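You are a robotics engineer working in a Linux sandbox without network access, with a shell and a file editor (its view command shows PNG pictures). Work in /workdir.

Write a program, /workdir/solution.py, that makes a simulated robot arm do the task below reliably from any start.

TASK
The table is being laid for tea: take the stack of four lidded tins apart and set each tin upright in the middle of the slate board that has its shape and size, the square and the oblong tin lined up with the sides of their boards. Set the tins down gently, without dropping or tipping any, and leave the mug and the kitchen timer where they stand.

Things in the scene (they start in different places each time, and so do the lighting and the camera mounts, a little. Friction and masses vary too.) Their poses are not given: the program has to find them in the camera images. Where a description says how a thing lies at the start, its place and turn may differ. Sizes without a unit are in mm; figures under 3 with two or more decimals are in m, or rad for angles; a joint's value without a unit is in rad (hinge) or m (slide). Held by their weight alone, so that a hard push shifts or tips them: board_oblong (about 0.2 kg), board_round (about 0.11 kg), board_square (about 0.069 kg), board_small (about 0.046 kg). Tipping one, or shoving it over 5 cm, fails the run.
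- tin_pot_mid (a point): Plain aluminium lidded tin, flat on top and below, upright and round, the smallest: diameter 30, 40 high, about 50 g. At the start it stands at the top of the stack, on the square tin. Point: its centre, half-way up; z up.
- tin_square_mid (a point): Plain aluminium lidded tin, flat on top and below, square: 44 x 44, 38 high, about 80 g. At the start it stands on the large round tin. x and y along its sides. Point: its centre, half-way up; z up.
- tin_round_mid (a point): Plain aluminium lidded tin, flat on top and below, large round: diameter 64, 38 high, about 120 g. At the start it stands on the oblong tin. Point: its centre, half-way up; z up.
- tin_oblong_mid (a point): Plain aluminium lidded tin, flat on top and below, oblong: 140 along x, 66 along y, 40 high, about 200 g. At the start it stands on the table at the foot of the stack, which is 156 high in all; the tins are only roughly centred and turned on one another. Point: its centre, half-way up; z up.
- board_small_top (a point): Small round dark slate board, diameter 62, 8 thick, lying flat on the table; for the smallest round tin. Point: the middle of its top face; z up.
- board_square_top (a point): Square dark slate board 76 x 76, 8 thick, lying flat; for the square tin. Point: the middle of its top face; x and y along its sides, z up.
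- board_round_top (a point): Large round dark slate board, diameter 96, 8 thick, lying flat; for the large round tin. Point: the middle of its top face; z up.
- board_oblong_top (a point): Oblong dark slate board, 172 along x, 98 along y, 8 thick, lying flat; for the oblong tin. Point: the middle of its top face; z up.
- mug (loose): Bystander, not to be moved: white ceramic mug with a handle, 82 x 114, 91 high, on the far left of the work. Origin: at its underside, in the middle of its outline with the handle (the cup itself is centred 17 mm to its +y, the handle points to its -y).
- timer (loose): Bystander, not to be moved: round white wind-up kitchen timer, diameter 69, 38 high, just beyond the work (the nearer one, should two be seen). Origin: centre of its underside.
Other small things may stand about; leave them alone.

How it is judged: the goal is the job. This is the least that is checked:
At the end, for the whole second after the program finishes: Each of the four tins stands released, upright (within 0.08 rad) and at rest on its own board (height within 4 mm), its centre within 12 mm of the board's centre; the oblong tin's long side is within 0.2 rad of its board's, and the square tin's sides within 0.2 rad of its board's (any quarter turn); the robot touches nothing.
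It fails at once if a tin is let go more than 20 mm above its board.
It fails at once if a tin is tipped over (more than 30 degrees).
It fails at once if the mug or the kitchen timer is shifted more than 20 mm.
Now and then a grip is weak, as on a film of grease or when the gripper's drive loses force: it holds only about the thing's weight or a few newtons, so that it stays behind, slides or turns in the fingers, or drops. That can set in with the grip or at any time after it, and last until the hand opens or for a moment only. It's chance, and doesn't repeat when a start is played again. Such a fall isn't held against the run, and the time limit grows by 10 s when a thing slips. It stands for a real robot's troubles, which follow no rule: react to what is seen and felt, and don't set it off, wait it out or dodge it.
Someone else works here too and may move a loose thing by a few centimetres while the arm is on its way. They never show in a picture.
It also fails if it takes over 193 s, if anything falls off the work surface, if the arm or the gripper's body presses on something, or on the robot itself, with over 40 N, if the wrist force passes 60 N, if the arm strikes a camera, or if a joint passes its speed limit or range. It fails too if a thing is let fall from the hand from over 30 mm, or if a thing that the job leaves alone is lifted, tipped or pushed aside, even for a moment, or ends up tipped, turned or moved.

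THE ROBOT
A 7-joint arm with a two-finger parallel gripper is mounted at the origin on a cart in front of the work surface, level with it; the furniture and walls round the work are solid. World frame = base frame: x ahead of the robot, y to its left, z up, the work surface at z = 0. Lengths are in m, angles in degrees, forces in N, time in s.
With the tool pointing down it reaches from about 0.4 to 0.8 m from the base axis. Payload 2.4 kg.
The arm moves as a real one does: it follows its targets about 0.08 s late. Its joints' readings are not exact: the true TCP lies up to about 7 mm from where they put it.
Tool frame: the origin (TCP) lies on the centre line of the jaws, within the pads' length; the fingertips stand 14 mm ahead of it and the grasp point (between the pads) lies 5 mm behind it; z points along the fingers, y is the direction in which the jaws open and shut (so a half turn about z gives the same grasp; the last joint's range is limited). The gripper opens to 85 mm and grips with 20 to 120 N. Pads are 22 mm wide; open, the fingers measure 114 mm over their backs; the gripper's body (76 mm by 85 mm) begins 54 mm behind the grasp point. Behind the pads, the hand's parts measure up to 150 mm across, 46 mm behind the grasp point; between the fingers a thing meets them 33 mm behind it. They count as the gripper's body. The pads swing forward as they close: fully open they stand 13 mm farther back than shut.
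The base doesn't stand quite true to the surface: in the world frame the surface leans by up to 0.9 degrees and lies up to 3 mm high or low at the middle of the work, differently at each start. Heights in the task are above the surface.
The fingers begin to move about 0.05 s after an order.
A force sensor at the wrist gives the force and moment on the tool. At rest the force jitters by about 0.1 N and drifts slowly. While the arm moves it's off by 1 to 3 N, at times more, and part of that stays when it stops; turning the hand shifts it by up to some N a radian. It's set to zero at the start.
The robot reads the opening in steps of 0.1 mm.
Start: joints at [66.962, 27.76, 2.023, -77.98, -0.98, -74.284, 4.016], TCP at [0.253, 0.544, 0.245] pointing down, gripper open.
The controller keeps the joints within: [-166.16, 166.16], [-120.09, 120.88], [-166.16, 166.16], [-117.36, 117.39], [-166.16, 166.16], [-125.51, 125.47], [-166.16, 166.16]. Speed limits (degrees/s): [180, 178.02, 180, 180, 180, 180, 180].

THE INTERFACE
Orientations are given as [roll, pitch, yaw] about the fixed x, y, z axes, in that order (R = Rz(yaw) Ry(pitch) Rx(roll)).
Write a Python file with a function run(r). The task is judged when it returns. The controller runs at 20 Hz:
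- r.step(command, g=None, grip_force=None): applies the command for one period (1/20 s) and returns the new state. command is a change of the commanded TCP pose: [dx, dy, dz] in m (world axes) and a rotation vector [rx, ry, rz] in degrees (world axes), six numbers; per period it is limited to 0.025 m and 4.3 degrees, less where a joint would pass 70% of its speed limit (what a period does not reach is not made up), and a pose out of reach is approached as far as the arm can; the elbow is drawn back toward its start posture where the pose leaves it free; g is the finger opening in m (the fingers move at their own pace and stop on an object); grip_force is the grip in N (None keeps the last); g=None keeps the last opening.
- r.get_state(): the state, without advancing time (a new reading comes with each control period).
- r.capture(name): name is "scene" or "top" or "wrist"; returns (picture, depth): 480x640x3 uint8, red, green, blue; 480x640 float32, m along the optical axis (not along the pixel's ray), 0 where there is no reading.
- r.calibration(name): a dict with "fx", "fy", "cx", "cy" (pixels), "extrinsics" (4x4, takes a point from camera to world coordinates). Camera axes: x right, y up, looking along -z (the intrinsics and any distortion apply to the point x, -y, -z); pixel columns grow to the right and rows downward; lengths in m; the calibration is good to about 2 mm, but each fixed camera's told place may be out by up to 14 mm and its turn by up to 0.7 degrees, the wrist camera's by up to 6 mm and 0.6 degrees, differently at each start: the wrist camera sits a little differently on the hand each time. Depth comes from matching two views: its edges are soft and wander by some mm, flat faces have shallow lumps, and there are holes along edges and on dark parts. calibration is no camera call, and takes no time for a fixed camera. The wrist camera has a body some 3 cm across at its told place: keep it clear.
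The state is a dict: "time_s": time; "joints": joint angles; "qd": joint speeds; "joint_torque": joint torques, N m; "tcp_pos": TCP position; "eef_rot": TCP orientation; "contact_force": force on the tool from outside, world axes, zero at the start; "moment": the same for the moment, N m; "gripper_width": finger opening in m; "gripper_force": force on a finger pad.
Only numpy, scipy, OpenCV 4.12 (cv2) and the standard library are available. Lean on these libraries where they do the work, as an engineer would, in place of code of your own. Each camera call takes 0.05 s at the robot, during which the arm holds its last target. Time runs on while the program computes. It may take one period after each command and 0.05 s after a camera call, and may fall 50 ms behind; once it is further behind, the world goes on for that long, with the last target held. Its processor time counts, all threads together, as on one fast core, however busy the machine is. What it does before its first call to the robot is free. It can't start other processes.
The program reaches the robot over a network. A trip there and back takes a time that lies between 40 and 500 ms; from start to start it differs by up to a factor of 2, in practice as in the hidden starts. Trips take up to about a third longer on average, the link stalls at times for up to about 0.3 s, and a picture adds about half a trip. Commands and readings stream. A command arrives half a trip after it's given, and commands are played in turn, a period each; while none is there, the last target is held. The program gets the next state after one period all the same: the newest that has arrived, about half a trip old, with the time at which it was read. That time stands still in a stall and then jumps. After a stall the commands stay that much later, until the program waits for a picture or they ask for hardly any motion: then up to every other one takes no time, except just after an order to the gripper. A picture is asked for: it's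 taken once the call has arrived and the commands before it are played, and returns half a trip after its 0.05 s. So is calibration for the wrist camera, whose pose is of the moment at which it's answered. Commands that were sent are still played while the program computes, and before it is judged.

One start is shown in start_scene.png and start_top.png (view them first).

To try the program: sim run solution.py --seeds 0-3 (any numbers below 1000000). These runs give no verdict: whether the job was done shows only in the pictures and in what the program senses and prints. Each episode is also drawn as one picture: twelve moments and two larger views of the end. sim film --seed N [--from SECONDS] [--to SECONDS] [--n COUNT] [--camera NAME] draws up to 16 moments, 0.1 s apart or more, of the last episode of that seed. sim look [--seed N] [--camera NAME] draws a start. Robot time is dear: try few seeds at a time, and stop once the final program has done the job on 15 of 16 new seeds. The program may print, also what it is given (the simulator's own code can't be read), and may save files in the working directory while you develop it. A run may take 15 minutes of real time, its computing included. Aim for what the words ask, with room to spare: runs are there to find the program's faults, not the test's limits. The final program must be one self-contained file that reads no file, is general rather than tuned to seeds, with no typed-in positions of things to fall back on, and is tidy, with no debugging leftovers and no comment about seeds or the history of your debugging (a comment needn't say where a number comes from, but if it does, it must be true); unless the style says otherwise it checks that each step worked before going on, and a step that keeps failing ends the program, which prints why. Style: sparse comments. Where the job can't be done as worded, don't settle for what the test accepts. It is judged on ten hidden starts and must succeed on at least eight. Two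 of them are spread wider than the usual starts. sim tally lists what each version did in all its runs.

View /workdir/start_scene.png

View /workdir/start_top.png

```bash
cd /workdir; ls -la; sim --help; sim run --help; sim look --help; sim film --help; nproc; python3 -c "import matplotlib; print(matplotlib.__version__)"
```

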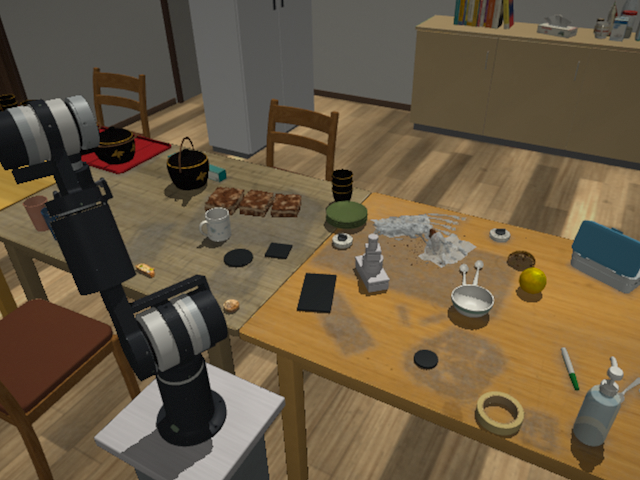

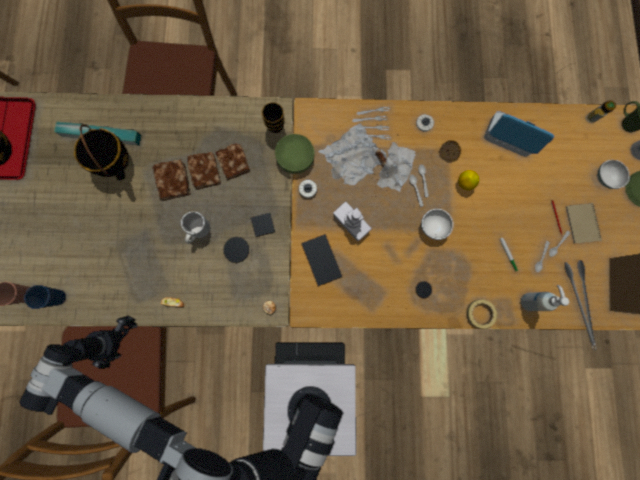

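```text
total 880
drwxr-xr-x  3 agent agent   4096 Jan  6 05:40 .
drwxr-xr-x 23 root  root    4096 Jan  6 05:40 ..
drwxr-xr-x  2 agent agent   4096 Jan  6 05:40 pics
-rw-r--r--  1 agent agent 418288 Jan  1  1970 start_scene.png
-rw-r--r--  1 agent agent 466492 Jan  1  1970 start_top.png
usage: sim [-h] {run,look,film,tally} ...

positional arguments:
  {run,look,film,tally}

options:
  -h, --help            show this help message and exit
usage: sim run [-h] [--seeds SEEDS] [--film] program

positional arguments:
  program

options:
  -h, --help     show this help message and exit
  --seeds SEEDS
  --film
usage: sim look [-h] [--seed SEED] [--camera CAMERA]

options:
  -h, --help       show this help message and exit
  --seed SEED
  --camera CAMERA
usage: sim film [-h] [--seed SEED] [--from START] [--to STOP] [--n N]
                [--camera CAMERA]

options:
  -h, --help       show this help message and exit
  --seed SEED
  --from START
  --to STOP
  --n N
  --camera CAMERA
4
Traceback (most recent call last):
  File "<string>", line 1, in <module>
    import matplotlib; print(matplotlib.__version__)
    ^^^^^^^^^^^^^^^^^
ModuleNotFoundError: No module named 'matplotlib'
```

```bash
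cd /workdir; for s in 0 1 2 3 4 5 6 7; do sim look --seed $s --camera top; done; ls pics; mkdir -p d
cat > probe.py <<'E'
import numpy as np, pickle, time
def run(r):
    out={}
    print(r.get_state())
    for n in ("top","scene","wrist"):
        out[n]=(r.capture(n),r.calibration(n)); print(n,out[n][1], r.get_state()["time_s"])
    out['s']=r.get_state()
    pickle.dump(out,open("/workdir/d/p_%d.pkl"%int(time.time()*1000),"wb"))
E
sim run probe.py --seeds 0-1; ls d
```

```text
picture: /workdir/pics/look_1.png
picture: /workdir/pics/look_2.png
picture: /workdir/pics/look_3.png
picture: /workdir/pics/look_4.png
picture: /workdir/pics/look_5.png
picture: /workdir/pics/look_6.png
picture: /workdir/pics/look_7.png
picture: /workdir/pics/look_8.png
look_1.png
look_2.png
look_3.png
look_4.png
look_5.png
look_6.png
look_7.png
look_8.png
seed 0: ran (2.58 s)
  peaks (forces smoothed over 0.04 s; joint_speed as a share of its limit): {'wrist_N': 0.03, 'joint_speed': 0.0}
  printed:
    {'time_s': 0.0, 'joints': array([ 66.96183794,  27.81864016,   2.02688648, -78.02876785,
            -0.97449406, -74.28406279,   4.01660813]), 'qd': array([-0.1357143 , -0.05918531, -0.12394792,  0.03504552,  0.10545679,
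            0.17865402,  0.00617224]), 'joint_torque': array([-1.16507650e-01, -3.52599973e+01, -1.63455574e+00,  1.41960226e+01,
           -6.37835128e-01, -8.72595130e-03,  2.80702460e-02]), 'tcp_pos': array([0.25305293, 0.54358777, 0.24430207]), 'eef_rot': array([-1.79999757e+02,  1.14753578e-01,  6.50388082e+01]), 'contact_force': array([0., 0., 0.]), 'moment': array([-0.00405777, -0.00262471, -0.00610352]), 'gripper_force': 0.0, 'gripper_width': 0.085384}
    top {'fx': 381.7281762270212, 'fy': 381.7281762270212, 'cx': 318.8294868531251, 'cy': 240.5591679053731, 'extrinsics': array([[-0.00307958,  0.98667998, -0.1626442 ,  0.38817303],
           [-0.99997259, -0.00413367, -0.00614293, -0.00282537],
           [-0.00673342,  0.16262083,  0.98666566,  1.40690969],
           [ 0.        ,  0.        ,  0.        ,  1.        ]])} 0.2583
    scene {'fx': 536.6373972575074, 'fy': 536.6373972575074, 'cx': 321.0113607379272, 'cy': 243.02203737270742, 'extrinsics': array([[ 0.49175093,  0.51797262, -0.69991813, -0.53808804],
           [-0.8697758 ,  0.25446667, -0.42277272, -0.69814104],
           [-0.04087885,  0.81667073,  0.57565428,  1.01937034],
           [ 0.        ,  0.        ,  0.        ,  1.        ]])} 0.6083
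    wrist {'fx': 516.9796947884818, 'fy': 516.9796947884818, 'cx': 325.26065938116756, 'cy': 245.0328512644609, 'extrinsics': array([[ 9.06701175e-01,  4.04049019e-01,  1.20985001e-01,
             2.91326192e-01],
           [-4.21773608e-01,  8.68558472e-01,  2.60217610e-01,
             6.04792128e-01],
           [ 5.81225750e-05, -2.86967893e-01,  9.57940199e-01,
             3.72223570e-01],
           [ 0.00000000e+00,  0.00000000e+00,  0.00000000e+00,
             1.00000000e+00]])} 1.175
seed 1: ran (2.35 s)
  peaks (forces smoothed over 0.04 s; joint_speed as a share of its limit): {'wrist_N': 0.02, 'joint_speed': 0.0}
  printed:
    {'time_s': 0.0, 'joints': array([ 66.96327804,  27.81800294,   2.02693618, -78.02907855,
            -0.97429807, -74.28424908,   4.0163899 ]), 'qd': array([-0.12540403,  0.003479  ,  0.1455322 ,  0.09556476,  0.07662341,
            0.18505157,  0.03371932]), 'joint_torque': array([-4.57095437e-01, -3.47880582e+01, -1.69608092e+00,  1.43115170e+01,
           -6.29653407e-01,  3.15986337e-02,  2.76304800e-02]), 'tcp_pos': array([0.25303684, 0.54359196, 0.24430643]), 'eef_rot': array([-1.79999557e+02,  1.14626425e-01,  6.50404626e+01]), 'contact_force': array([0., 0., 0.]), 'moment': array([ 0.00602302, -0.01378039,  0.00407707]), 'gripper_force': 0.0, 'gripper_width': 0.085384}
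    top {'fx': 381.7281762270212, 'fy': 381.7281762270212, 'cx': 318.8294868531251, 'cy': 240.5591679053731, 'extrinsics': array([[-1.88538491e-02,  9.91721194e-01, -1.27018128e-01,
             3.95006816e-01],
           [-9.99822236e-01, -1.87225740e-02,  2.22743090e-03,
             2.39463223e-03],
           [-1.69115867e-04,  1.27037545e-01,  9.91897895e-01,
             1.39561407e+00],
           [ 0.00000000e+00,  0.00000000e+00,  0.00000000e+00,
             1.00000000e+00]])} 0.2167
    scene {'fx': 536.6373972575074, 'fy': 536.6373972575074, 'cx': 321.0113607379272, 'cy': 243.02203737270742, 'extrinsics': array([[ 0.50907059,  0.50469867, -0.69722764, -0.50600138],
           [-0.86064219,  0.28725194, -0.42045372, -0.66804608],
           [-0.01192244,  0.81410415,  0.58059649,  1.03120043],
           [ 0.        ,  0.        ,  0.        ,  1.        ]])} 0.5167
    wrist {'fx': 516.9796947884818, 'fy': 516.9796947884818, 'cx': 325.26065938116756, 'cy': 245.0328512644609, 'extrinsics': array([[ 9.06711972e-01,  4.04025899e-01,  1.20981293e-01,
             2.91305779e-01],
           [-4.21750397e-01,  8.68569478e-01,  2.60218492e-01,
             6.04798250e-01],
           [ 5.43519996e-05, -2.86967130e-01,  9.57940428e-01,
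             3.72227350e-01],
           [ 0.00000000e+00,  0.00000000e+00,  0.00000000e+00,
             1.00000000e+00]])} 0.975
2 run
p_1799214067207.pkl
p_1799214067540.pkl
```

```bash
cd /workdir; cat > v.py <<'E'
import cv2,numpy as np,pickle,glob
ims=[cv2.imread(f'pics/look_{i}.png') for i in range(1,9)]
print(ims[0].shape)
ims=[cv2.resize(i[70:350,130:530],None,fx=1.5,fy=1.5,interpolation=cv2.INTER_CUBIC) for i in ims]
cv2.imwrite('a.png',np.vstack([np.hstack(ims[0:3]),np.hstack(ims[3:6]),np.hstack(ims[6:8]+[ims[0]*0])]))
o=pickle.load(open(sorted(glob.glob('d/p_*'))[0],'rb'))
rows=[]
for n in ("top","scene","wrist"):
    (im,d),c=o[n]
    v,u=np.mgrid[:480,:640]
    P=np.stack([(u-c['cx'])/c['fx']*d,-(v-c['cy'])/c['fy']*d,-d],-1)@c['extrinsics'][:3,:3].T+c['extrinsics'][:3,3]
    h=cv2.applyColorMap(np.clip((P[...,2]+.03)/.2*255,0,255).astype(np.uint8),cv2.COLORMAP_TURBO);h[d==0]=0
    rows.append(np.hstack([im[...,::-1],h]))
cv2.imwrite('b.png',np.vstack(rows))
E
python3 v.py
```

View /workdir/a.png

View /workdir/b.png

```text
(480, 640, 3)
```

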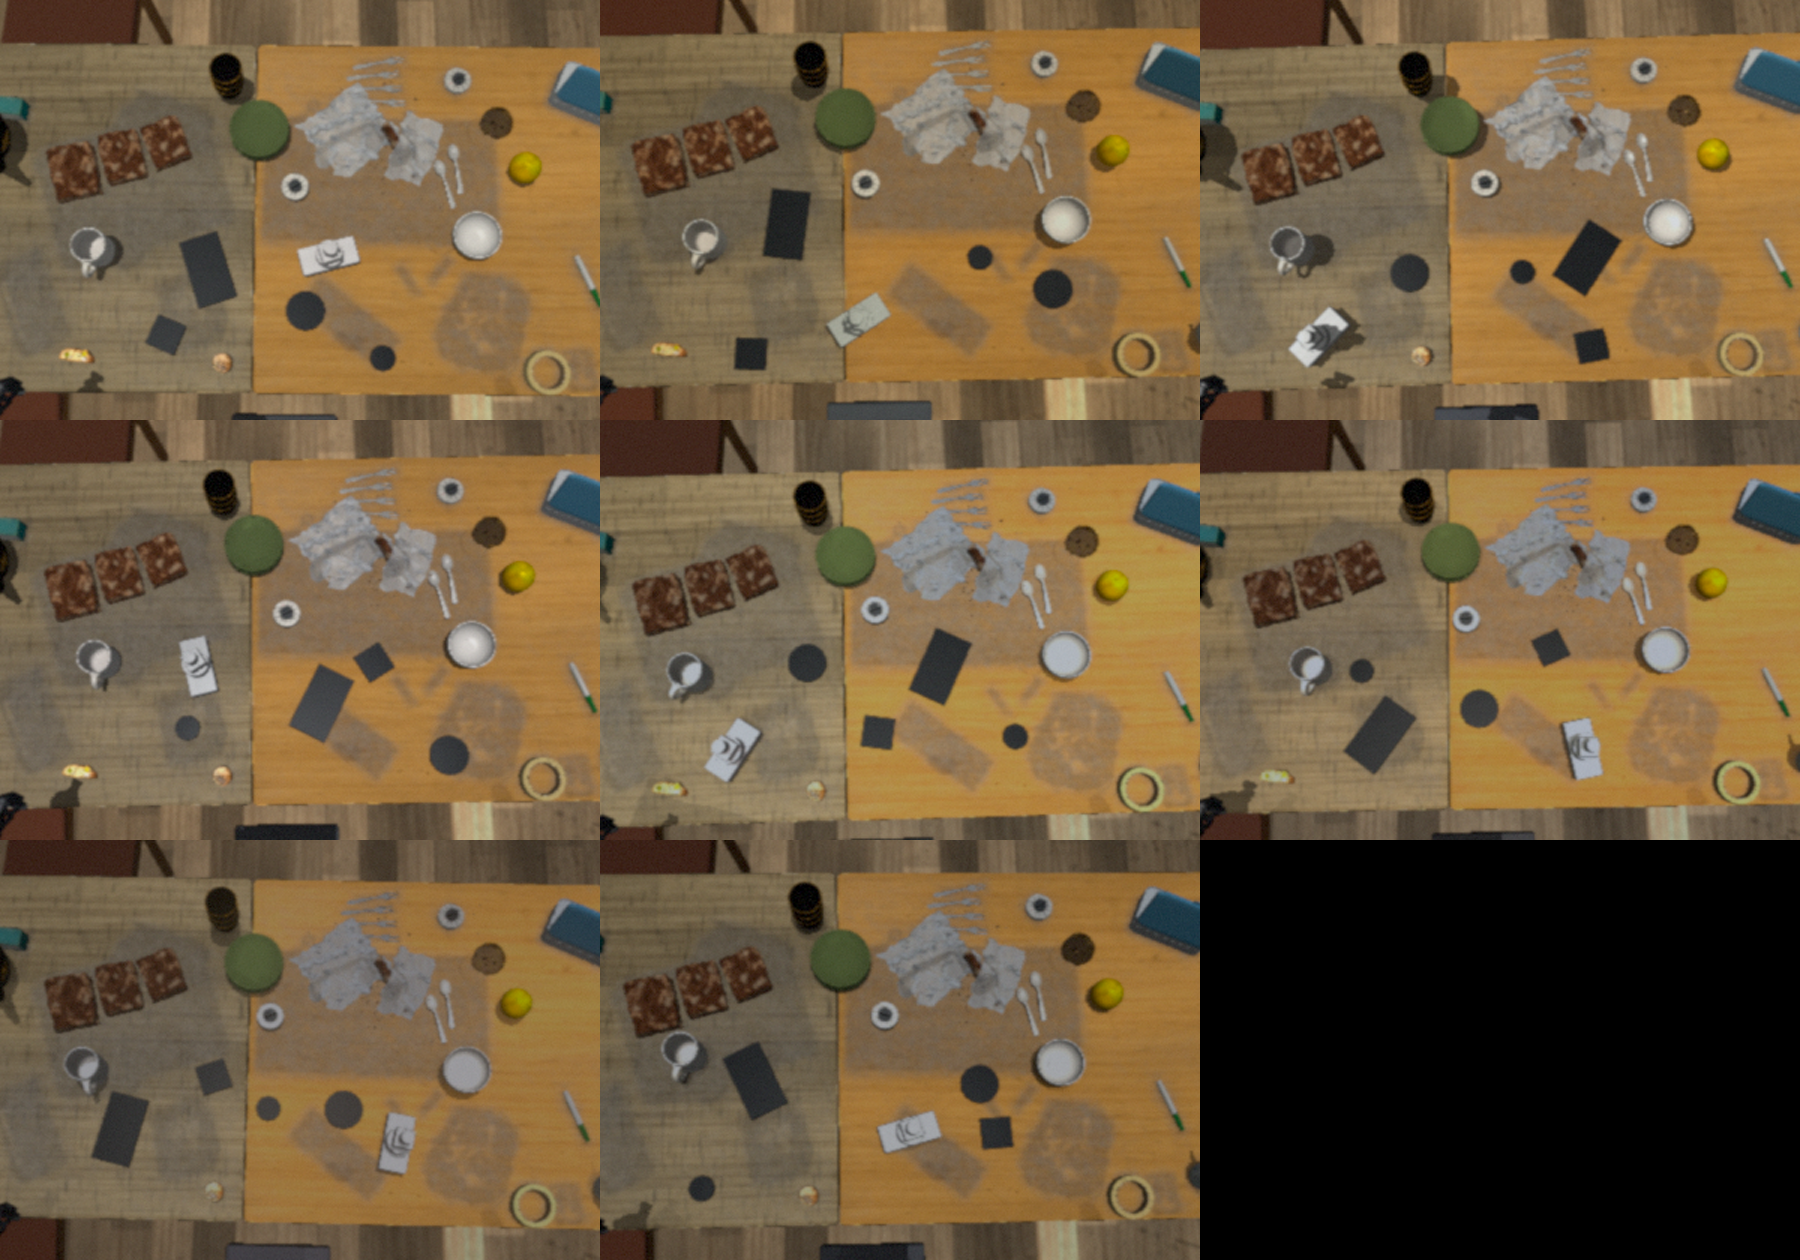

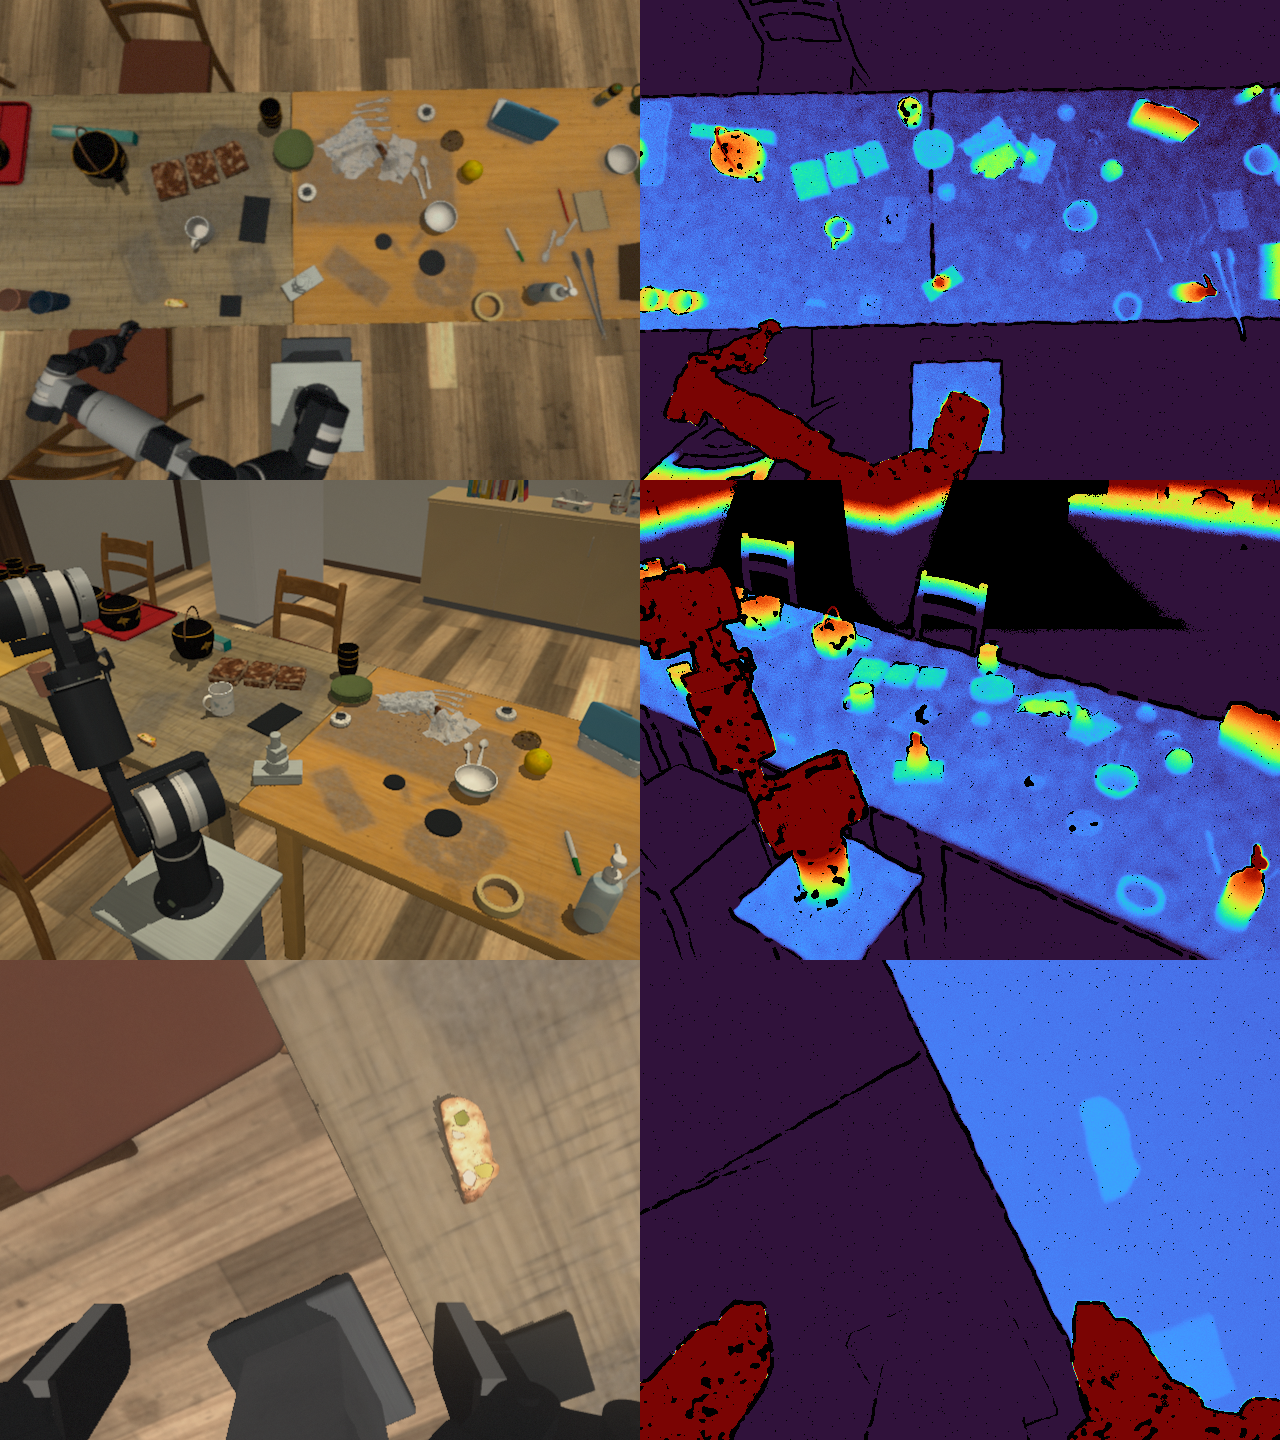

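```bash
cd /workdir; cat > probe.py <<'E'
import numpy as np, pickle, time, cv2
from scipy.spatial.transform import Rotation as Ro
from scipy import ndimage as ni
def cloud(d,c):
    v,u=np.mgrid[:480,:640]
    return np.stack([(u-c['cx'])/c['fx']*d,-(v-c['cy'])/c['fy']*d,-d],-1)@c['extrinsics'][:3,:3].T+c['extrinsics'][:3,3]
def run(r):
    out={'w':[],'log':[]}
    (im,d),c=out['top']=(r.capture('top'),r.calibration('top'))
    P=cloud(d,c); m=(P[...,0]>.33)&(P[...,0]<.75)&(abs(P[...,1])<.45)&(P[...,2]>.125)&(P[...,2]<.19)&(d>0)
    l,n=ni.label(m); k=np.argmax(np.bincount(l[m])); xy=np.median(P[l==k],0)[:2]; print(xy)
    s=r.get_state(); cur=[s['tcp_pos'].copy(),Ro.from_euler('xyz',s['eef_rot'],degrees=True)]
    def go(p,yaw,g=None):
        R=Ro.from_euler('xyz',[180,0,yaw],degrees=True); dp=np.array(p)-cur[0]; dr=(R*cur[1].inv()).as_rotvec(degrees=True)
        n=int(max(np.linalg.norm(dp)/.011,np.linalg.norm(dr)/2.5,6))
        for w in np.diff((1-np.cos(np.linspace(0,np.pi,n+1)))/2):
            out['log'].append(r.step(np.r_[dp*w,dr*w],g))
        for i in range(16): out['log'].append(r.step(np.zeros(6),g))
        cur[:]=[np.array(p),R]
        im,d=r.capture('wrist'); c=r.calibration('wrist'); s=r.step(np.zeros(6))
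        print(round(s['time_s'],2),(s['tcp_pos']-p).round(4),s['eef_rot'].round(2),s['joints'].round(1),s['contact_force'].round(2),s['gripper_width'])
        out['w'].append((im,d,c,s))
    go([*xy,.26],0); go([*xy,.21],0); go([*xy,.21],90); go([*xy,.21],-80); go([*xy,.26],0,.03)
    go([.5,.15,.26],0,0.0); go([.5,-.15,.26],0,.066)
    pickle.dump(out,open("/workdir/d/q_%d.pkl"%int(xy[1]*1000),"wb"))
E
sim run probe.py --seeds 2-3; cat > v.py <<'E'
import cv2,numpy as np,pickle,glob
from probe import cloud
for f,nm in zip(sorted(glob.glob('d/q_*')),'ab'):
    o=pickle.load(open(f,'rb'));rows=[]
    for im,d,c,s in o['w']:
        P=cloud(d,c)
        h=cv2.applyColorMap(np.clip((P[...,2]+.03)/.2*255,0,255).astype(np.uint8),cv2.COLORMAP_TURBO);h[d==0]=0
        rows.append(np.hstack([im[...,::-1],h]))
    cv2.imwrite(nm+'.png',np.vstack([np.hstack([rows[0],rows[1][:,:640]]),np.hstack([rows[2],rows[4][:,:640]]),np.hstack([rows[5],rows[6][:,:640]])]))
E
python3 v.py
```

View /workdir/a.png

View /workdir/b.png

```text
seed 2: ran (22.79 s)
  peaks (forces smoothed over 0.04 s; joint_speed as a share of its limit): {'wrist_N': 2.97, 'joint_speed': 0.41}
  printed:
    [0.41072734 0.39100055]
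    2.98 [0.0001 0.0004 0.001 ] [-1.7999e+02 -1.0000e-01  0.0000e+00] [ 53.   25.3  -8.5 -80.4   3.7 -74.5  44.3] [-0.35 -0.27  0.1 ] 0.085384
    4.69 [0.0002 0.0004 0.001 ] [-1.7999e+02 -1.1000e-01 -0.0000e+00] [ 51.2  26.7  -5.7 -85.3   2.7 -68.   45.1] [-0.19 -0.28  0.28] 0.085384
    7.86 [0.0002 0.0003 0.0009] [ 1.7999e+02 -1.1000e-01  9.0000e+01] [ 42.1  24.3   6.7 -88.2  -2.9 -67.6 -40.6] [-0.1   0.05  0.14] 0.085384
    12.63 [0.0001 0.0004 0.001 ] [ 1.7999e+02 -9.0000e-02 -8.0000e+01] [ 55.9  28.6 -12.7 -83.7   6.4 -68.5 122.4] [-0.59 -0.15  0.06] 0.085384
    15.7 [0.0002 0.0003 0.001 ] [ 1.8e+02 -1.1e-01 -0.0e+00] [ 44.8  22.8   3.3 -83.   -1.4 -74.2  48.2] [-0.4  -0.19  0.09] 0.029952
    18.41 [0.0002 0.0003 0.001 ] [-1.8e+02 -1.1e-01 -0.0e+00] [ 23.8  18.6  -4.2 -89.4   1.4 -72.   19.4] [-0.22 -0.13  0.2 ] 0.0
    21.29 [0.0001 0.0004 0.001 ] [-1.7999e+02 -1.0000e-01  0.0000e+00] [ -6.6  19.4  -8.2 -88.5   2.9 -72.1 -15.2] [-0.3  -0.2   0.01] 0.06604
seed 3: ran (22.4 s)
  peaks (forces smoothed over 0.04 s; joint_speed as a share of its limit): {'wrist_N': 1.91, 'joint_speed': 0.4}; upsets: ['board_oblong was moved 25 mm at 18.9 s']
  printed:
    [0.61466127 0.19914245]
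    3.82 [0.0001 0.0004 0.001 ] [-1.7998e+02 -1.0000e-01  1.0000e-02] [ 23.9  34.9  -5.1 -65.2   3.  -79.9  19.2] [ 0.02 -0.38 -0.11] 0.085384
    5.46 [0.0002 0.0004 0.001 ] [-1.7999e+02 -1.2000e-01  0.0000e+00] [ 22.3  35.9  -2.2 -70.5   1.3 -73.6  20.2] [-0.03 -0.35 -0.2 ] 0.085384
    8.62 [0.0002 0.0003 0.0009] [ 1.8e+02 -1.0e-01  9.0e+01] [ 14.1  33.5  11.2 -73.6  -6.3 -73.4 -64.7] [-0.31  0.07 -0.3 ] 0.085384
    13.35 [0.0001 0.0004 0.001 ] [ 1.8e+02 -9.0e-02 -8.0e+01] [ 25.9  37.4  -8.5 -68.8   5.3 -74.1  97.8] [-0.3  -0.63 -0.1 ] 0.085384
    16.29 [0.0002 0.0003 0.001 ] [ 1.7999e+02 -1.1000e-01  0.0000e+00] [ 16.2  32.3   8.2 -68.3  -4.5 -79.5  23.9] [ 0.18 -0.42 -0.18] 0.029952
    18.18 [0.0002 0.0003 0.001 ] [ 1.8e+02 -1.1e-01 -0.0e+00] [ 19.3  17.4   1.5 -90.6  -0.5 -71.9  21. ] [ 0.18 -0.43 -0.17] 0.0
    20.9 [0.0002 0.0003 0.001 ] [-1.8e+02 -1.1e-01 -0.0e+00] [ -8.3  18.9  -6.  -89.    2.1 -72.1 -14.5] [ 0.03 -0.38 -0.32] 0.06604
seed 2 drawn, picture: /workdir/pics/film_4_2.png
seed 3 drawn, picture: /workdir/pics/film_4_3.png
2 run
```

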